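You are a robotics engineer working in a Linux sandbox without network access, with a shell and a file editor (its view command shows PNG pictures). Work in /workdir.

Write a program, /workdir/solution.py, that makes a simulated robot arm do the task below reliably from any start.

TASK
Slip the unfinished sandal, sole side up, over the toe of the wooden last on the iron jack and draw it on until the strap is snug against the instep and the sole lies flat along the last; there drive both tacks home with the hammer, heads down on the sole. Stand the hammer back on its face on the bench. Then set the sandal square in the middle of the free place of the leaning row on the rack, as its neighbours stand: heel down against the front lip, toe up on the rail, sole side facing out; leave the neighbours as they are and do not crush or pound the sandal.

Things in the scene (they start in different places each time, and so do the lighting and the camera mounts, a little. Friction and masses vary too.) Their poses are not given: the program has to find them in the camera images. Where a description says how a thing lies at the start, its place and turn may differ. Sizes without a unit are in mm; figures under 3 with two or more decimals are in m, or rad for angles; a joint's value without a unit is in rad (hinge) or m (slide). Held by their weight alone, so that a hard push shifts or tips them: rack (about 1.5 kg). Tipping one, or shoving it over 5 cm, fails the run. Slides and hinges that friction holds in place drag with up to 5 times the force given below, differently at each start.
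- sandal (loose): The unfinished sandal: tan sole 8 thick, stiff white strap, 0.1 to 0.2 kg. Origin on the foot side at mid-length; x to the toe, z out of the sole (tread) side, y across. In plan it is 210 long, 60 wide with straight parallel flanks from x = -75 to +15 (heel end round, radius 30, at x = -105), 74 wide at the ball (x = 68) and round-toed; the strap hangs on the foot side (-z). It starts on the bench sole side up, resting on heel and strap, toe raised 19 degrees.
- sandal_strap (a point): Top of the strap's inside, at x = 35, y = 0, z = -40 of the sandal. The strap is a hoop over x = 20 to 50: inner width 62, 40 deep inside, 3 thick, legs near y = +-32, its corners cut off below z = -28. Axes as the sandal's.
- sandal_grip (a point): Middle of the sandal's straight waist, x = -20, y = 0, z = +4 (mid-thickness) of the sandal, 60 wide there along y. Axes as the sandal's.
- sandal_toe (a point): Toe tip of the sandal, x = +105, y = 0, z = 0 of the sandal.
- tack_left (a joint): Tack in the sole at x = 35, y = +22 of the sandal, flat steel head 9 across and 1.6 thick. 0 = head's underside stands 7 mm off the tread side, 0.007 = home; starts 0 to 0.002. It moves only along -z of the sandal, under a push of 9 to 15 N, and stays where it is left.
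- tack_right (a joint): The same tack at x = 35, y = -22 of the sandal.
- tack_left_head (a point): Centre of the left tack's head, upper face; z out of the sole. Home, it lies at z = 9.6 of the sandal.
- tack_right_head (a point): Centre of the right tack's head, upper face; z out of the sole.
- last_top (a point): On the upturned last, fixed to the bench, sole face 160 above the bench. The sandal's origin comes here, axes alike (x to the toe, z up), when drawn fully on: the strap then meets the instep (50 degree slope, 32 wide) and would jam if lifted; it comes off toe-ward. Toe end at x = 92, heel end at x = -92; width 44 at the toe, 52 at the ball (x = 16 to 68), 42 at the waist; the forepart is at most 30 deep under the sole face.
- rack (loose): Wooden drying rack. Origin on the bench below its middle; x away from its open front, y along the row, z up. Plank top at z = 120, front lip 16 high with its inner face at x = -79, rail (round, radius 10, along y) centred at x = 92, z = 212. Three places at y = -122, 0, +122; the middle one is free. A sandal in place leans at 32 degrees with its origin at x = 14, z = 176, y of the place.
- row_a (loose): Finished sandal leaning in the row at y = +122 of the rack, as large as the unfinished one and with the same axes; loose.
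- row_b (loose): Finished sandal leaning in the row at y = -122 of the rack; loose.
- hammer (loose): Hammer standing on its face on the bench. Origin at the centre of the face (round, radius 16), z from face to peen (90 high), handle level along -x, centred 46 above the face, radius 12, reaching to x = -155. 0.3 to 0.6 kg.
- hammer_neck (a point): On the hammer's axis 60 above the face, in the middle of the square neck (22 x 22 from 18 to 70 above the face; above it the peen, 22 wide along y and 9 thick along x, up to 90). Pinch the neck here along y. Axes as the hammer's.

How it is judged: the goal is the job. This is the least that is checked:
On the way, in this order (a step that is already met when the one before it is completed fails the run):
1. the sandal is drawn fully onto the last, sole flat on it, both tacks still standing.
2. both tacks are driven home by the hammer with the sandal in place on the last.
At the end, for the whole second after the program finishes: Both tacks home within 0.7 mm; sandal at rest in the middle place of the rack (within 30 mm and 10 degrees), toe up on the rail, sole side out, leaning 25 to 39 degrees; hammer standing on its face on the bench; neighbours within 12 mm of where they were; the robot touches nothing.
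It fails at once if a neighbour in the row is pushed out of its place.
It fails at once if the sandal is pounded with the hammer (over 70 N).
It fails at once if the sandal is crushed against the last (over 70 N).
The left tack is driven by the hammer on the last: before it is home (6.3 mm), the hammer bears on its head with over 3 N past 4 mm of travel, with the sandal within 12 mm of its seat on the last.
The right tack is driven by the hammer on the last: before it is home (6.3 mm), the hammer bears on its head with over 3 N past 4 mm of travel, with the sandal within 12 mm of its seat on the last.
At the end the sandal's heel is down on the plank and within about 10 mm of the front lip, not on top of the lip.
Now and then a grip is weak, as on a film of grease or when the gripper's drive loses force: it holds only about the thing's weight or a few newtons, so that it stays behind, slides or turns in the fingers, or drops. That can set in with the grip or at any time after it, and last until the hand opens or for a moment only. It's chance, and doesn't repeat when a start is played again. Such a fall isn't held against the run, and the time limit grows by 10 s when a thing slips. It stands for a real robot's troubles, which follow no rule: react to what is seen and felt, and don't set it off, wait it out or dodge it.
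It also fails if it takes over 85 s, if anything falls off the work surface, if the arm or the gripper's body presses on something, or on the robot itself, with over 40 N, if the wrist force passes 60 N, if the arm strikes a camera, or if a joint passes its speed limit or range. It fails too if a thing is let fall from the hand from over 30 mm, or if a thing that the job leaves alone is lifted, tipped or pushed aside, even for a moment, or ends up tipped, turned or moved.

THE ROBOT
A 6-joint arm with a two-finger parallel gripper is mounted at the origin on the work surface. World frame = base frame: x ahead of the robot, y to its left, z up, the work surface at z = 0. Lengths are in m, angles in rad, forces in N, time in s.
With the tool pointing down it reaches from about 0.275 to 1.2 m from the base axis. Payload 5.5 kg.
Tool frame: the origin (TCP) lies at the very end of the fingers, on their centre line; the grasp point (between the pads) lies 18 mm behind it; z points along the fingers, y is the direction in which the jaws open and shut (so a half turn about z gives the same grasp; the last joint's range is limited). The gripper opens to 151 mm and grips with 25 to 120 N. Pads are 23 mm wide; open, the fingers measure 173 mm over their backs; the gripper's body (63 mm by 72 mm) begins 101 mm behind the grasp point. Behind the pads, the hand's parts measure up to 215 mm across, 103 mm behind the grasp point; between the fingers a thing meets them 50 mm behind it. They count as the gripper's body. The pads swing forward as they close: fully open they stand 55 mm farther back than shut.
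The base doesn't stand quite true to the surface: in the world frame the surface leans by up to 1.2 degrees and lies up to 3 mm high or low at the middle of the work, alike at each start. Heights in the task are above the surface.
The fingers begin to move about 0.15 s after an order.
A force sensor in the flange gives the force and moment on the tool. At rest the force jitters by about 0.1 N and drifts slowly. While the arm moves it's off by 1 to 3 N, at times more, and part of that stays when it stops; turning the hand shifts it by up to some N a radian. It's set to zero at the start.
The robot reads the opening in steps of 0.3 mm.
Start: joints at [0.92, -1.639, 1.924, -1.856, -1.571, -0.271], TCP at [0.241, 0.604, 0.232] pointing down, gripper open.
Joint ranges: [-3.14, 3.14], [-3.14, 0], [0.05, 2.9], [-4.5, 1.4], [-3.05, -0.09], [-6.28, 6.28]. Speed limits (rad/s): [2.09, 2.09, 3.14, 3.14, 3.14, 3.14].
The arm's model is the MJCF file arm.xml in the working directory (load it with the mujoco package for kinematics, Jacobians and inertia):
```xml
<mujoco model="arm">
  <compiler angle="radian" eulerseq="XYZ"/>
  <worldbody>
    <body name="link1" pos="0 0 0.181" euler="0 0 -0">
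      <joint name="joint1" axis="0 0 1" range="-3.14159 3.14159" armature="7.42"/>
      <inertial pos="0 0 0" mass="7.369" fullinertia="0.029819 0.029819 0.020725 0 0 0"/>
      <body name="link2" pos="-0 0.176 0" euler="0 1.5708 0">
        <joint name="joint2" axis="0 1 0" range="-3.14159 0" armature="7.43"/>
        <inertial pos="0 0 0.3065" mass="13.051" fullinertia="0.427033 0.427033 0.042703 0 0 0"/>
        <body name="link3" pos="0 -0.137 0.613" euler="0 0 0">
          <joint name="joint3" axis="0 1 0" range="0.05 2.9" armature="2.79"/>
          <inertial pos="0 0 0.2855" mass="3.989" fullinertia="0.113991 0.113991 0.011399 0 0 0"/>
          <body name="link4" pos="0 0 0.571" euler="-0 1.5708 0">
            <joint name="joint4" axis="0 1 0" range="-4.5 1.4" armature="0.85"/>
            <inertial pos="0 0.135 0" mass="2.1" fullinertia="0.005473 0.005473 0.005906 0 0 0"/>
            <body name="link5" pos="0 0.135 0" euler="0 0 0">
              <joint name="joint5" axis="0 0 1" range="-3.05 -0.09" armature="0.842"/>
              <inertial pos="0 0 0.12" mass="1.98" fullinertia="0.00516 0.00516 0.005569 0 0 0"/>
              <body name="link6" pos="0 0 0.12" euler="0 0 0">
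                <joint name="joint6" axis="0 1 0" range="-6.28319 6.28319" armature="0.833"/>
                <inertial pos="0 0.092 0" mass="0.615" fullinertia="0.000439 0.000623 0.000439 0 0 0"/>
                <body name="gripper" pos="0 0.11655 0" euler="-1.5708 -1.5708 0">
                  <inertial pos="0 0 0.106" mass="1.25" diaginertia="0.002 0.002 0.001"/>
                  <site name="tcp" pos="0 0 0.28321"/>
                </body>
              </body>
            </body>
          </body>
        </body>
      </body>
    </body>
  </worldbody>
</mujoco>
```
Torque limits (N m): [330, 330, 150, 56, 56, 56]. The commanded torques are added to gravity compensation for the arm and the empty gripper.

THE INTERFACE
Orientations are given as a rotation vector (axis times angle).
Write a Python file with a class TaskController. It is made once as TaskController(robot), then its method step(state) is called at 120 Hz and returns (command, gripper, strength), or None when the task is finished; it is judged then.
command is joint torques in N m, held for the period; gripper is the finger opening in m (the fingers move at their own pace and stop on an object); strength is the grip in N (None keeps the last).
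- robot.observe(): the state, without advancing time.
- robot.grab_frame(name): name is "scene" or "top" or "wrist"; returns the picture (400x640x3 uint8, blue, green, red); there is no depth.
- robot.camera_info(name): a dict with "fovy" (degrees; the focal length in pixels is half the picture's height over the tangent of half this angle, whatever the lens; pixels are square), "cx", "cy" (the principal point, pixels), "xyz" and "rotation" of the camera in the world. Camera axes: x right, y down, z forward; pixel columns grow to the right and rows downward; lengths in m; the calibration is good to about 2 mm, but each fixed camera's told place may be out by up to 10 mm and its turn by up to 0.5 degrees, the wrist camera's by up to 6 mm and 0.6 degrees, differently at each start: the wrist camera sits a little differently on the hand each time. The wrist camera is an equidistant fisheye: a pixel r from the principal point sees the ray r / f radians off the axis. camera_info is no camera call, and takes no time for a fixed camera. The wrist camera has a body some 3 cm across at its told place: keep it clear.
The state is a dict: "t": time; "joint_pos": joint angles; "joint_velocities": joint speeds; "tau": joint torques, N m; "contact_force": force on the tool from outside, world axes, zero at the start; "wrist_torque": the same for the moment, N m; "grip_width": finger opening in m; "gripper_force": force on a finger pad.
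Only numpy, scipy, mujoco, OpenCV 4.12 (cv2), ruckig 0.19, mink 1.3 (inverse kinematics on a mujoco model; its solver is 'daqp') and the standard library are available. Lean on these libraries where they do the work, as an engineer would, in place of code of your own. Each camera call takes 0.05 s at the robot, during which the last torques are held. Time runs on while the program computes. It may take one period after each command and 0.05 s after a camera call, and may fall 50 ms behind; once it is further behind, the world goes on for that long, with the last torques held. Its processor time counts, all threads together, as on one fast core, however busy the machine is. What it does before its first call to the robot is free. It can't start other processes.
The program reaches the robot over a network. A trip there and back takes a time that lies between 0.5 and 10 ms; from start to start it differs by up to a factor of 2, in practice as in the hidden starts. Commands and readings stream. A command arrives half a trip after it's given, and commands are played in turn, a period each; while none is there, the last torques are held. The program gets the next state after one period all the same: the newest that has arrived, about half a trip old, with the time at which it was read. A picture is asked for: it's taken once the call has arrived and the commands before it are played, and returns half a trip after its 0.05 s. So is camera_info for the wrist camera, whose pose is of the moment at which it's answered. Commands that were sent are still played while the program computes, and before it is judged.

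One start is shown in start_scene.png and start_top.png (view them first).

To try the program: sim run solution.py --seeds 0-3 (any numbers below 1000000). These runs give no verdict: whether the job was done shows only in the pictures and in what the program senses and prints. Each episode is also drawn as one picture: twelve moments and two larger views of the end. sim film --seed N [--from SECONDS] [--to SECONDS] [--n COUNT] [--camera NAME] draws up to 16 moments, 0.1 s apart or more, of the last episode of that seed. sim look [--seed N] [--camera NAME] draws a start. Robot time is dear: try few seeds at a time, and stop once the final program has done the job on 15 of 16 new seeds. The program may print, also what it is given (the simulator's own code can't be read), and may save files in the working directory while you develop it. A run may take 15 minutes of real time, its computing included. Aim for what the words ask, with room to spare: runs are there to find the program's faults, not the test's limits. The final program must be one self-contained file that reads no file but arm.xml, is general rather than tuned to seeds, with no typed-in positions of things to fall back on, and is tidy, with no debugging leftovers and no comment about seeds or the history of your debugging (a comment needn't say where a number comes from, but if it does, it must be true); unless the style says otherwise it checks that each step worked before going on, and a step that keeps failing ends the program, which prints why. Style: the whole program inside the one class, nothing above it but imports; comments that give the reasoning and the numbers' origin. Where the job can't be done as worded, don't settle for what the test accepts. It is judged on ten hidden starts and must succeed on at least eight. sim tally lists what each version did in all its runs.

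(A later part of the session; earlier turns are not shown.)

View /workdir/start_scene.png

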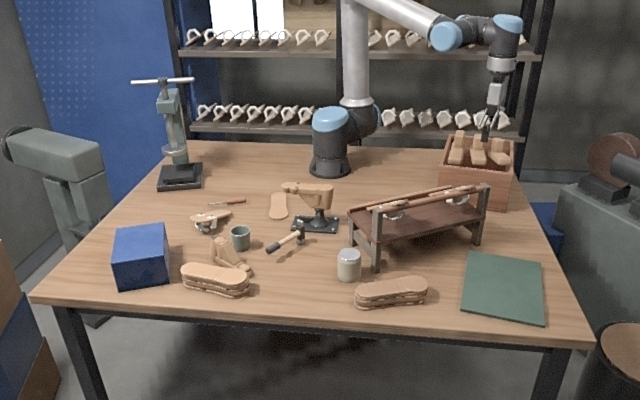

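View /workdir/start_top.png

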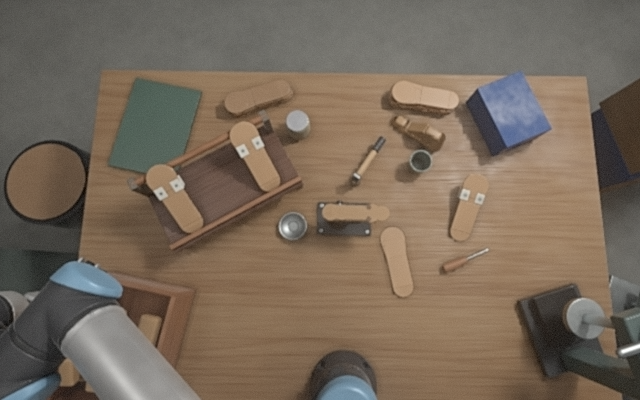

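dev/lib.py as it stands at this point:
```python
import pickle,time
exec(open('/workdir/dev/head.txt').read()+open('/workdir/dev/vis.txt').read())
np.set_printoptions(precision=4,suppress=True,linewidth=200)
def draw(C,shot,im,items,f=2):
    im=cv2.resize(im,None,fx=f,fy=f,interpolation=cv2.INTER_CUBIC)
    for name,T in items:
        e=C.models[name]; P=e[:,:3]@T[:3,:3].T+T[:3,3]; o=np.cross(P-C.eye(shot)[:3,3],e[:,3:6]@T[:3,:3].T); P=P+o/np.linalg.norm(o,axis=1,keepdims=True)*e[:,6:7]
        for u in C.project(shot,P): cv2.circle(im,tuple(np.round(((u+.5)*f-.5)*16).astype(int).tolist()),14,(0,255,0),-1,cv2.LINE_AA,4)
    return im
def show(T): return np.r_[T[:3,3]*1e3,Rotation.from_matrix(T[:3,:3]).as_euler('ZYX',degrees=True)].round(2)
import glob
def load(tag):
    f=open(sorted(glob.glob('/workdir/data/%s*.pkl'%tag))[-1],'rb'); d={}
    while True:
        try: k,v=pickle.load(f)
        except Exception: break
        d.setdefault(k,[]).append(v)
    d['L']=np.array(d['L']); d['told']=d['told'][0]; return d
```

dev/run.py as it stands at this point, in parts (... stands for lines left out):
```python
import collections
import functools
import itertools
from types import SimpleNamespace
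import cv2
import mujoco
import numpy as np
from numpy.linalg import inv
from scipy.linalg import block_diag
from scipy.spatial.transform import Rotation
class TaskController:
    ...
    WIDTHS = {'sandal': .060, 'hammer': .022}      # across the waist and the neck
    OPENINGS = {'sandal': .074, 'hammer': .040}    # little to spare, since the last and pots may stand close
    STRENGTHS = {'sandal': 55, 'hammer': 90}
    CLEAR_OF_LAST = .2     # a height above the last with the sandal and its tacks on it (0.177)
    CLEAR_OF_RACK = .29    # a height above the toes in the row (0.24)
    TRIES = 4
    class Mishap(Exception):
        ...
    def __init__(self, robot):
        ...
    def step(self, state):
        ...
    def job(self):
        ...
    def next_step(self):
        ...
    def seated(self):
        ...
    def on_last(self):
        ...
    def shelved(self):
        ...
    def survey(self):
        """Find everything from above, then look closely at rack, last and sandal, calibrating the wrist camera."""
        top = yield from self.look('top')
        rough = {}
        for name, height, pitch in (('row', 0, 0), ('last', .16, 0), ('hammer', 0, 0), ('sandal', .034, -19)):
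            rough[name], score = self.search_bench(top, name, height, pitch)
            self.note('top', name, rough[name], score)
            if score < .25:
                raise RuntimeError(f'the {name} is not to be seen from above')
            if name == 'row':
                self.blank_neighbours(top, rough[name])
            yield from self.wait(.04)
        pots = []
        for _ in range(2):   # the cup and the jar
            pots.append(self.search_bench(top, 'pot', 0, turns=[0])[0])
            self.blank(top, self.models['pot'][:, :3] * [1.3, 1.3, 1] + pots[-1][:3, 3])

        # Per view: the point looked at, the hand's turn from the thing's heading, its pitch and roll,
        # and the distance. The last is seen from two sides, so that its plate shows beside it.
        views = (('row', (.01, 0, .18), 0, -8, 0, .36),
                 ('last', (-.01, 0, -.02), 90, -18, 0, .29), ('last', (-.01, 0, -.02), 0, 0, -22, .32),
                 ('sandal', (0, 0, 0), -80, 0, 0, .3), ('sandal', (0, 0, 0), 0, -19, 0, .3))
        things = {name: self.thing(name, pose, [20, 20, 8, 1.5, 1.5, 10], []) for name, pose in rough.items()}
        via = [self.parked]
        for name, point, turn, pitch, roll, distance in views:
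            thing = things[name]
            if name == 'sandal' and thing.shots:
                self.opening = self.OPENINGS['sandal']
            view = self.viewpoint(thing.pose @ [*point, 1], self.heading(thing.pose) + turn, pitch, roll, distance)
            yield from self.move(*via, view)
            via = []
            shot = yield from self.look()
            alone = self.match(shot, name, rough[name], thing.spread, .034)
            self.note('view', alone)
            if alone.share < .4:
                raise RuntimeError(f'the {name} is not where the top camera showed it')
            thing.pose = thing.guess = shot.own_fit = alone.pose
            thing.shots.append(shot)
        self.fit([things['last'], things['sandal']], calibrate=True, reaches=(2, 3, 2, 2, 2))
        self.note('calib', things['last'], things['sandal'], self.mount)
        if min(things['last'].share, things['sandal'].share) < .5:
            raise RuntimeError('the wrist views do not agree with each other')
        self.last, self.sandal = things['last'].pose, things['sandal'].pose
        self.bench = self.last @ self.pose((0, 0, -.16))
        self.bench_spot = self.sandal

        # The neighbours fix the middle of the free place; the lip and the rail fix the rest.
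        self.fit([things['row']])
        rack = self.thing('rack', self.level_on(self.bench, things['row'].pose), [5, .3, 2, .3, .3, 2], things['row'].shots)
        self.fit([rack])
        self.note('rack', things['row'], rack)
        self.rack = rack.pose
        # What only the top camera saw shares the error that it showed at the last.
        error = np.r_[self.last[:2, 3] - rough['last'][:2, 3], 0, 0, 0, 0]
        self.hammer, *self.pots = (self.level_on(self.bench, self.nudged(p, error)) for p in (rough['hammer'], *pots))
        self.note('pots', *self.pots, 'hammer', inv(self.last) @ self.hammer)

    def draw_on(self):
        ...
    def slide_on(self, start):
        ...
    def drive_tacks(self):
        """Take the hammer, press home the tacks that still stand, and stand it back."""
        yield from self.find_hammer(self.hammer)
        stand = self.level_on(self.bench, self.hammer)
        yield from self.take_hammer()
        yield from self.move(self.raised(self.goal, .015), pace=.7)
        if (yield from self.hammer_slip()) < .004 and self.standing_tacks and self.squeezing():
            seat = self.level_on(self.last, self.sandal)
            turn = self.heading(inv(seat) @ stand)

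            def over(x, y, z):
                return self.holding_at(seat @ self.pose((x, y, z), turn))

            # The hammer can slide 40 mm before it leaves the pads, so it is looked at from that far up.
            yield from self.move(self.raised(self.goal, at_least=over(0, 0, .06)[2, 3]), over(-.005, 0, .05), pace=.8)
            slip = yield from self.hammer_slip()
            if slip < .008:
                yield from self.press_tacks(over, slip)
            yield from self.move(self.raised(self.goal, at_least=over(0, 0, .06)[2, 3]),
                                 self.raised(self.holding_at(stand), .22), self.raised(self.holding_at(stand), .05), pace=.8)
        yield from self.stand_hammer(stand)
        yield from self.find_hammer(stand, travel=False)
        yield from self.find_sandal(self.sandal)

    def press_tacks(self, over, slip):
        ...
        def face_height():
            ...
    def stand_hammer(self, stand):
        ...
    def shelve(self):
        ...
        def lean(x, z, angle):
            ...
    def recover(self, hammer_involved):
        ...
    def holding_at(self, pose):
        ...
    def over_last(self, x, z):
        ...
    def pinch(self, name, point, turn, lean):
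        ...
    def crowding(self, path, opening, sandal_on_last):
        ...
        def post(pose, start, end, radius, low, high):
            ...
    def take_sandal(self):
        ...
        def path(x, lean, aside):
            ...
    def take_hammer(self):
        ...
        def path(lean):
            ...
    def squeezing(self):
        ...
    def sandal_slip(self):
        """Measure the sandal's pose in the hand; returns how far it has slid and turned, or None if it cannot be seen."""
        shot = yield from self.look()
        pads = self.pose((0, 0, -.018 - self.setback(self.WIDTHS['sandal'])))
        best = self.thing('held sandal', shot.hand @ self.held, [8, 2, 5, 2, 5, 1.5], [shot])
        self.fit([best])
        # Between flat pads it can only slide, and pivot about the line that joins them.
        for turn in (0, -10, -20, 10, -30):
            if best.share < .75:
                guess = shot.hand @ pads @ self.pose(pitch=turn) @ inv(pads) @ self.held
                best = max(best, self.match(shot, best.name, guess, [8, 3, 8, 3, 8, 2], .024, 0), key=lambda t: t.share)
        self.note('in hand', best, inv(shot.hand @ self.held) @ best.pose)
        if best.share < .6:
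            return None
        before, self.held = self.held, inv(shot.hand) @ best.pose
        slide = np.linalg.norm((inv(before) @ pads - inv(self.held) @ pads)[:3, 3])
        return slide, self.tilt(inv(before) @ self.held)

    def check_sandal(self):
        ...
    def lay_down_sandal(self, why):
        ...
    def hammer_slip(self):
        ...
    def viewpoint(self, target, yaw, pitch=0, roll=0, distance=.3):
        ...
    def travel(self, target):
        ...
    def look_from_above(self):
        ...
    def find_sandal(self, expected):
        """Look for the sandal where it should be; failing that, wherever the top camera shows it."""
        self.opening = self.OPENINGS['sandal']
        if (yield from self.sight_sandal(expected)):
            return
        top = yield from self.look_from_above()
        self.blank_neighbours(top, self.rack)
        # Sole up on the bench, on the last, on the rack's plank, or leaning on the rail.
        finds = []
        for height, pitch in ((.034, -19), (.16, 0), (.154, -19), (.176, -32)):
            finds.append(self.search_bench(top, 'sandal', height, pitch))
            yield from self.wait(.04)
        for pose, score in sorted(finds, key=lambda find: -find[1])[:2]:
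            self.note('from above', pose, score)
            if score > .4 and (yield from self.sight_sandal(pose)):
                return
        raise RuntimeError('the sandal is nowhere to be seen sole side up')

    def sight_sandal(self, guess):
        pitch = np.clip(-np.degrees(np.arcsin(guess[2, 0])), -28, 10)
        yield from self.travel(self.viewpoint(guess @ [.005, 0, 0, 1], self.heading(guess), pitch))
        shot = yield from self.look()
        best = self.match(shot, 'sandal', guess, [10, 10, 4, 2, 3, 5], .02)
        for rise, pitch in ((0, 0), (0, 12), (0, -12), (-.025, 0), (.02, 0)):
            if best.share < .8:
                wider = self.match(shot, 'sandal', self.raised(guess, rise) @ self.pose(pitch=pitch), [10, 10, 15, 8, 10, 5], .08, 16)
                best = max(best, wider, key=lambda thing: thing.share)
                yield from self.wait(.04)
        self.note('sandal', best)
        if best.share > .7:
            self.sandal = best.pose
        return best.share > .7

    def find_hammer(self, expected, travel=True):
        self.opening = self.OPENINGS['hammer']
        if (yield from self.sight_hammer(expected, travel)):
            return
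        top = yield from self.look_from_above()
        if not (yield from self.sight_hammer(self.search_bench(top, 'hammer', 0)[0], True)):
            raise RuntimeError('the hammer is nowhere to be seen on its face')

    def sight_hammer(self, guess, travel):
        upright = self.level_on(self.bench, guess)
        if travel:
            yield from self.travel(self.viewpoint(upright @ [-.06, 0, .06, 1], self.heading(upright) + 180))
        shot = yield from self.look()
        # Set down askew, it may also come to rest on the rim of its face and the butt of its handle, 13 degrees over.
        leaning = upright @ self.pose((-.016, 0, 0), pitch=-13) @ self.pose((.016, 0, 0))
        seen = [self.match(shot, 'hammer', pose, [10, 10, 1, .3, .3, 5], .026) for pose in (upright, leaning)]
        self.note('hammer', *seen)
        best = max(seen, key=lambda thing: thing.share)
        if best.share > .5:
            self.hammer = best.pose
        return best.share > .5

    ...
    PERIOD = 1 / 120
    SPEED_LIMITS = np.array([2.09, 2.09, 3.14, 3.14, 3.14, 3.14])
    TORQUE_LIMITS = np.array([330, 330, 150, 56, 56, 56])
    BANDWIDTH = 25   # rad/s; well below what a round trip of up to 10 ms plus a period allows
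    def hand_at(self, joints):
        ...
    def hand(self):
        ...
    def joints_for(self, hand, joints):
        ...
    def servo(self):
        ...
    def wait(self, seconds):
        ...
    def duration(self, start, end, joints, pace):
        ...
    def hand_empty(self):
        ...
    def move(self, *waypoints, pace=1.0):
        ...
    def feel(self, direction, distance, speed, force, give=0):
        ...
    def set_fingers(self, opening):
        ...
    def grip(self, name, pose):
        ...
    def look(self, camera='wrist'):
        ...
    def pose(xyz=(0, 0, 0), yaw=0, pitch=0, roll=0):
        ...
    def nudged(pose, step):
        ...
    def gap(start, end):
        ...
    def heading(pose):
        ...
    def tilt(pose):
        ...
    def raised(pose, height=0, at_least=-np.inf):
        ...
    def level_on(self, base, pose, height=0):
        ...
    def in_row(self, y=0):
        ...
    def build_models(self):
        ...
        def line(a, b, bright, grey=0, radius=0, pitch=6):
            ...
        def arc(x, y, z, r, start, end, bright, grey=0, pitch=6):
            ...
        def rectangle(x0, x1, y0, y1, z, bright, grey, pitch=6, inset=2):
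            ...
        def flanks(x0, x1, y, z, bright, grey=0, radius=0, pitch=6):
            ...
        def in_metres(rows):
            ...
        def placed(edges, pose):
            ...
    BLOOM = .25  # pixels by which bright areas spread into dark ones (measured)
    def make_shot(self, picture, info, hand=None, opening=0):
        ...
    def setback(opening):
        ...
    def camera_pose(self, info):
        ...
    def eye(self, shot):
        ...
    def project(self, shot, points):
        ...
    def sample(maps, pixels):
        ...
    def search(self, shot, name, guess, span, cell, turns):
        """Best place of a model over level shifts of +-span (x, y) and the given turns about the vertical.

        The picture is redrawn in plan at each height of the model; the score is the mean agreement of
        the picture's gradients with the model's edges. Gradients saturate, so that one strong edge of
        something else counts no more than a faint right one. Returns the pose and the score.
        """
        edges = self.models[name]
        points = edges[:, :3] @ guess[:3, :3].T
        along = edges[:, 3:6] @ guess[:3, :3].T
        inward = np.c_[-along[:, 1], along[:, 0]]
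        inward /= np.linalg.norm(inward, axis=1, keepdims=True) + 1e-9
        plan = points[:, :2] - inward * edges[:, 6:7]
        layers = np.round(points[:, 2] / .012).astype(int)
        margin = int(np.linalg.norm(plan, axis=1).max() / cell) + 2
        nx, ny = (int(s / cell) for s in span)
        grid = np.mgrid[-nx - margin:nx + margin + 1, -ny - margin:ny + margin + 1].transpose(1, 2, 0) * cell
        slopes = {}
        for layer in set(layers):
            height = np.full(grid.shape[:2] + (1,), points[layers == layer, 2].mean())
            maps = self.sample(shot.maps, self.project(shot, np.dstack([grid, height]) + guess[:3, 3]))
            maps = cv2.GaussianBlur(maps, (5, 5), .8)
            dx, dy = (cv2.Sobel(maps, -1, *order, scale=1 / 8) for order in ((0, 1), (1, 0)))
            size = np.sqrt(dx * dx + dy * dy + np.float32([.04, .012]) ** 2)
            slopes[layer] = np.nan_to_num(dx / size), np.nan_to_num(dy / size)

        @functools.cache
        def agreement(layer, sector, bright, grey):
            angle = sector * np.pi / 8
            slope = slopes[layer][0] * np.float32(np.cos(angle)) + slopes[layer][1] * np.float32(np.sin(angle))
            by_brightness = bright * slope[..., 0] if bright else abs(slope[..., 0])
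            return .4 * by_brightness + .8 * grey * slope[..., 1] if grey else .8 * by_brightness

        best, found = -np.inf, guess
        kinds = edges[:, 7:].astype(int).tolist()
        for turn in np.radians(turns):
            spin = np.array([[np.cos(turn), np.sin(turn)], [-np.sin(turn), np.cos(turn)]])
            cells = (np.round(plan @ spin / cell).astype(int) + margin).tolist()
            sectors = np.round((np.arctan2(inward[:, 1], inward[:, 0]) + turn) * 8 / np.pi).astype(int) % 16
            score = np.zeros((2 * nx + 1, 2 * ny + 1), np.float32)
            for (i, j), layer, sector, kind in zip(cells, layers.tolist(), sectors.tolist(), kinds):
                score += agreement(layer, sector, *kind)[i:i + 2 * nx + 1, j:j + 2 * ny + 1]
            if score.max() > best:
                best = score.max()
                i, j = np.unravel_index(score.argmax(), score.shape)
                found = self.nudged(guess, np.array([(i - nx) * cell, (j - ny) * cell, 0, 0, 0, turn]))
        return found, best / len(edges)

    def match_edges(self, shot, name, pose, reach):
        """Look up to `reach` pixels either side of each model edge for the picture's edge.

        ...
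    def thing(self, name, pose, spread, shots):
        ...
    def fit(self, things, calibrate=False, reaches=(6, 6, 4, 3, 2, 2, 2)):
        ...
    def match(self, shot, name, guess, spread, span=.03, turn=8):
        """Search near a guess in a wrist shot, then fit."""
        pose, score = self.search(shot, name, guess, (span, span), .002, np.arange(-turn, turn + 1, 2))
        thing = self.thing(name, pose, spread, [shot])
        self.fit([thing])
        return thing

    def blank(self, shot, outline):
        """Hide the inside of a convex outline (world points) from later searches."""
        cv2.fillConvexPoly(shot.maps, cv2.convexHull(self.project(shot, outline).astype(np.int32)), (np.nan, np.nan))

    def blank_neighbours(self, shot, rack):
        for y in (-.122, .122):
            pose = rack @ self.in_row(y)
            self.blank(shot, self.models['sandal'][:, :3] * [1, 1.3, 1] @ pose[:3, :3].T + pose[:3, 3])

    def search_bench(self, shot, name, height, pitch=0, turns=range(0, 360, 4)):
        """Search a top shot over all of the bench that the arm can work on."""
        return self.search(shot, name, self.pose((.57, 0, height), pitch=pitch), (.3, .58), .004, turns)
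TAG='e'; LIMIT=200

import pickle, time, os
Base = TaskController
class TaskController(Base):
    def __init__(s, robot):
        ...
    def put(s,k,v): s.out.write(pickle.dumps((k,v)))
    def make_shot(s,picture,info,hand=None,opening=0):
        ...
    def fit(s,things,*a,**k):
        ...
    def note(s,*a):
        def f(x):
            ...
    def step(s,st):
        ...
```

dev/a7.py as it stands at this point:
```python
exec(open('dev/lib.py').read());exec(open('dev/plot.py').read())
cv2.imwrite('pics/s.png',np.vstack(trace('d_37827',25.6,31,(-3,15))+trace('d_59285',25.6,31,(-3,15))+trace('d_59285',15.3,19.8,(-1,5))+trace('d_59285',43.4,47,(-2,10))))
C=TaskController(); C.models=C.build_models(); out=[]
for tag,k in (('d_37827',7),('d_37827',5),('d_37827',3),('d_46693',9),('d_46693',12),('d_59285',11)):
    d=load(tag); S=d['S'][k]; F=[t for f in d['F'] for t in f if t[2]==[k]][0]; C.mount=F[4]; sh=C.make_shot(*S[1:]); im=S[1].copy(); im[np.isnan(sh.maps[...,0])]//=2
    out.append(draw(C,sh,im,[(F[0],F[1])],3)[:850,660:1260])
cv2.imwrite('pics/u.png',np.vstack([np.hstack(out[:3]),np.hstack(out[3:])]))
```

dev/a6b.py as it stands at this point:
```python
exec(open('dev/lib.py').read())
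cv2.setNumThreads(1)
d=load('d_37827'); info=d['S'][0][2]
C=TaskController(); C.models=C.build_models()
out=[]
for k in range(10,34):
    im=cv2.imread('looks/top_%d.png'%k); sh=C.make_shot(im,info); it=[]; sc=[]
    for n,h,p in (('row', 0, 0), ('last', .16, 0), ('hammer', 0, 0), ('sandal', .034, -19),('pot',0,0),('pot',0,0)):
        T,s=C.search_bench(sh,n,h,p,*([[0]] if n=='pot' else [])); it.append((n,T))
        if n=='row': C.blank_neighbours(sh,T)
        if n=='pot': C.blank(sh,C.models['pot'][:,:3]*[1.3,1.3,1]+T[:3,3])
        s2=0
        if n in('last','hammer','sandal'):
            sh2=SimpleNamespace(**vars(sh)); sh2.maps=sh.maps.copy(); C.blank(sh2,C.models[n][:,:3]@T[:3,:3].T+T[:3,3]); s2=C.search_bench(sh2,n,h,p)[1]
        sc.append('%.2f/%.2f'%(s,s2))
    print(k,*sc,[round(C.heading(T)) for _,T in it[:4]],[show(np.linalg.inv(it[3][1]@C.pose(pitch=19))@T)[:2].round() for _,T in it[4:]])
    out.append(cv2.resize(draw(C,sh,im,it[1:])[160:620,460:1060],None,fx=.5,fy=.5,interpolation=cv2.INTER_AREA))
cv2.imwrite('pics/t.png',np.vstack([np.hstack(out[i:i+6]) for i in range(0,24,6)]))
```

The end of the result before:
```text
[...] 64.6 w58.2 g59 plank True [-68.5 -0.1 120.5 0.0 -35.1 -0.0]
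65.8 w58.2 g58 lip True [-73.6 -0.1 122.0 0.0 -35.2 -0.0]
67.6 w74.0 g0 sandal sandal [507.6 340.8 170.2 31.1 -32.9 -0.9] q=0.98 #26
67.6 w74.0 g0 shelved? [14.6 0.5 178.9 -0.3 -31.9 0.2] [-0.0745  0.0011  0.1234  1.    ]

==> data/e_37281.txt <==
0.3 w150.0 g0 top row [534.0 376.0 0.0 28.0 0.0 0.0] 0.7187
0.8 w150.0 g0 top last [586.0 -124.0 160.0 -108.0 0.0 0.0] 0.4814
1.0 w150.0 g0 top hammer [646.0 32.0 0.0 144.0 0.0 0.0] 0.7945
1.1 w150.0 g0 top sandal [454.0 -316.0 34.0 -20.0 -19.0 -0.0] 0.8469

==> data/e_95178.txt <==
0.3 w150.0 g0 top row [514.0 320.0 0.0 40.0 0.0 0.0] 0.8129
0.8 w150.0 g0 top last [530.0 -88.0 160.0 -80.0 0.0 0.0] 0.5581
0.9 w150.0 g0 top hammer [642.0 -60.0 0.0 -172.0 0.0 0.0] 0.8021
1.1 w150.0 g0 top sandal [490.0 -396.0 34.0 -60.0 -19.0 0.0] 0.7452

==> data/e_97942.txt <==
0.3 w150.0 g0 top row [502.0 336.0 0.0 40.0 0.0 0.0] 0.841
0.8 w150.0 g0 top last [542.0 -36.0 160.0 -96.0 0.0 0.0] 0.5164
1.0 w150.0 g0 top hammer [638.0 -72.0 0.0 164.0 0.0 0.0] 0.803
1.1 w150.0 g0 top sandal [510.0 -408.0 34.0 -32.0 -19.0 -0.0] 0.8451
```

```bash
cd /workdir; python3 - <<'E'
import re
s=open('dev/vis.txt').read()
s=s.replace('''        something else counts no more than a faint right one. Returns the pose and the score.
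''','''        something else counts no more than a faint right one. Returns the pose and the score.
        The work is cut into slices of a few ms, so that the servo keeps running meanwhile.
''')
s=s.replace('''            slopes[layer] = np.nan_to_num(dx / size), np.nan_to_num(dy / size)
''','''            slopes[layer] = np.nan_to_num(dx / size), np.nan_to_num(dy / size)
            yield from self.wait(self.PERIOD * (1 + height.size // 50000))
''')
s=s.replace("best, found = -np.inf, guess\n","best, found, work = -np.inf, guess, 0\n")
s=s.replace('''0, 0, 0, turn]))
''','''0, 0, 0, turn]))
            work += len(edges) * (score.size + 8000)
            while work > 2e7:
                work -= 2e7
                yield
''')
s=s.replace("pose, score = self.search(shot, name, guess, (span","pose, _ = yield from self.search(shot, name, guess, (span")
s=s.replace("        self.fit([thing])\n        return thing","        self.fit([thing])\n        yield\n        return thing")
s=s.replace("return self.search(shot, name, self.pose((.57, 0, height), pitch=pitch), (.3, .58), .004, turns)","return (yield from self.search(shot, name, self.pose((.57, 0, height), pitch=pitch), (.3, .58), .004, turns))")
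open('dev/vis.txt','w').write(s)
s=open('dev/job.txt').read()
a=s.index("        rough = {}"); b=s.index("        # Per view")
s=s[:a]+'''        # The most distinct things first; each is then hidden, so that it cannot pass for a later one.
        rough = {}
        for name, height, pitch in (('row', 0, 0), ('sandal', .034, -19), ('hammer', 0, 0), ('last', .16, 0)):
            rough[name], score = yield from self.search_bench(top, name, height, pitch)
            self.note('top', name, rough[name], score)
            if score < .3:
                raise RuntimeError(f'the {name} is not to be seen from above')
            if name != 'last':
                self.blank(top, name, rough[name])
        pots = []
        for _ in range(2):   # the cup and the jar
            pots.append((yield from self.search_bench(top, 'pot', 0, turns=[0]))[0])
            self.blank(top, 'pot', pots[-1])

'''+s[b:]
s=s.replace("alone = self.match(","alone = yield from self.match(")
s=s.replace("""                best = max(best, self.match(shot, best.name, guess, [8, 3, 8, 3, 8, 2], .024, 0), key=lambda t: t.share)
""","""                other = yield from self.match(shot, best.name, guess, [8, 3, 8, 3, 8, 2], .024, 0)
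                best = max(best, other, key=lambda thing: thing.share)
""")
s=s.replace("""            finds.append(self.search_bench(top, 'sandal', height, pitch))
            yield from self.wait(.04)
""","""            finds.append((yield from self.search_bench(top, 'sandal', height, pitch)))
""").replace("score > .4 and","score > .55 and")
s=s.replace("        self.blank_neighbours(top, self.rack)\n","        for y in (-.122, .122):\n            self.blank(top, 'sandal', self.rack @ self.in_row(y))\n")
s=s.replace("best = self.match(shot, 'sandal'","best = yield from self.match(shot, 'sandal'")
s=s.replace("""                wider = self.match(shot, 'sandal', self.raised(guess, rise) @ self.pose(pitch=pitch), [10, 10, 15, 8, 10, 5], .08, 16)
                best = max(best, wider, key=lambda thing: thing.share)
                yield from self.wait(.04)
""","""                start = self.raised(guess, rise) @ self.pose(pitch=pitch)
                wider = yield from self.match(shot, 'sandal', start, [10, 10, 15, 8, 10, 5], .07, 16)
                best = max(best, wider, key=lambda thing: thing.share)
""")
s=s.replace("""        if not (yield from self.sight_hammer(self.search_bench(top, 'hammer', 0)[0], True)):""","""        pose, score = yield from self.search_bench(top, 'hammer', 0)
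        if score < .6 or not (yield from self.sight_hammer(pose, True)):""")
a=s.index("        seen = [self.match"); b=s.index("        if best.share > .5:\n            self.hammer")
s=s[:a]+'''        best = yield from self.match(shot, 'hammer', upright, [10, 10, 1, .3, .3, 5], .026)
        other = yield from self.match(shot, 'hammer', leaning, best.spread, .026)
        self.note('hammer', best, other)
        if other.share > best.share + .08:
            best = other
'''+s[b:]
s=s.replace("""        yield from self.find_hammer(stand, travel=False)
        yield from self.find_sandal(self.sandal)
""","""        yield from self.find_hammer(stand, travel=False)
        if not self.standing_tacks:
            yield from self.find_sandal(self.sandal)
""")
open('dev/job.txt','w').write(s)
s=open('dev/vis.txt').read()
a=s.index("    def blank(self"); b=s.index("    def search_bench")
s=s[:a]+'''    def blank(self, shot, name, pose):
        """Hide a thing from later searches of the shot."""
        outline = self.project(shot, self.models[name][:, :3] @ pose[:3, :3].T + pose[:3, 3])
        cv2.fillConvexPoly(shot.maps, cv2.convexHull(outline.astype(np.int32)), (np.nan, np.nan))

'''+s[b:]
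open('dev/vis.txt','w').write(s)
E
cat >> dev/lib.py <<'E'
TaskController.PERIOD=1/120
TaskController.wait=lambda s,t:iter(range(round(t*120)))
def drive(g,T=None):
    try:
        while True:
            t=time.perf_counter(); next(g)
            if T is not None: T.append(time.perf_counter()-t)
    except StopIteration as e: return e.value
E
cat > dev/a6b.py <<'E'
exec(open('dev/lib.py').read())
cv2.setNumThreads(1)
d=load('d_37827'); info=d['S'][0][2]
C=TaskController(); C.models=C.build_models()
for k in (12,16,21,25,28):
    im=cv2.imread('looks/top_%d.png'%k); sh=C.make_shot(im,info); sc=[]; TT=[]
    for n,h,p in (('row', 0, 0), ('sandal', .034, -19),('hammer', 0, 0), ('last', .16, 0),('pot',0,0),('pot',0,0)):
        T,s=drive(C.search_bench(sh,n,h,p,*([[0]] if n=='pot' else [])),TT)
        if n=='last':
            sh2=SimpleNamespace(**vars(sh)); sh2.maps=sh.maps.copy(); C.blank(sh2,n,T); T2,s2=drive(C.search_bench(sh2,n,h,p)); T3,s3=drive(C.search_bench(sh,n,h,p,np.arange(90,270,4)+C.heading(T))); sc.append('(2nd %.2f %s flip %.2f)'%(s2,show(T2)[:2],s3))
        else: C.blank(sh,n,T)
        sc.append('%.2f %s'%(s,show(T)[:2]))
    TT=np.array(TT); lag=0; m=0
    for x in TT: lag=max(0,lag+x+.0006-1/120); m=max(m,lag)
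    print(k,*sc,len(TT),TT.sum().round(2),TT.max().round(3),'lag',round(m,3))
E
python3 dev/a6b.py
cat > dev/a7.py <<'E'
exec(open('dev/lib.py').read());exec(open('dev/plot.py').read())
cv2.imwrite('pics/s.png',np.vstack(trace('e_16756',0,68)[:1]+trace('e_16756',27.5,32,(-3,20))+trace('e_16756',16.4,21,(-1,6))+trace('e_16756',56.5,60,(-1,6))))
E
python3 dev/a7.py
```

View /workdir/pics/s.png

```text
12 0.80 [510. 308.] 0.74 [ 498. -416.] 0.81 [646. -72.] (2nd 0.29 [ 862. -464.] flip 0.45) 0.58 [ 534. -104.] 1.09 [770. 128.] 1.07 [ 650. -204.] 190 0.79 0.016 lag 0.008
16 0.77 [486. 308.] 0.84 [ 526. -444.] 0.80 [638. -92.] (2nd 0.28 [ 754. -540.] flip 0.38) 0.42 [542. -60.] 1.08 [ 554. -344.] 1.04 [754. 108.] 190 0.77 0.014 lag 0.006
21 0.73 [502. 368.] 0.84 [ 450. -332.] 0.80 [622.  24.] (2nd 0.30 [ 862. -444.] flip 0.39) 0.50 [ 574. -132.] 0.97 [ 678. -152.] 0.96 [730. 172.] 190 0.77 0.014 lag 0.007
25 0.74 [546. 284.] 0.76 [ 514. -440.] 0.83 [698.  -4.] (2nd 0.33 [ 854. -476.] flip 0.33) 0.42 [570. -76.] 1.04 [ 710. -220.] 0.94 [794. 152.] 190 0.77 0.014 lag 0.007
28 0.75 [522. 320.] 0.75 [ 526. -364.] 0.79 [ 662. -120.] (2nd 0.36 [ 850. -492.] flip 0.36) 0.42 [574. -72.] 1.11 [762. 148.] 1.02 [ 654. -216.] 190 0.78 0.015 lag 0.007
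```

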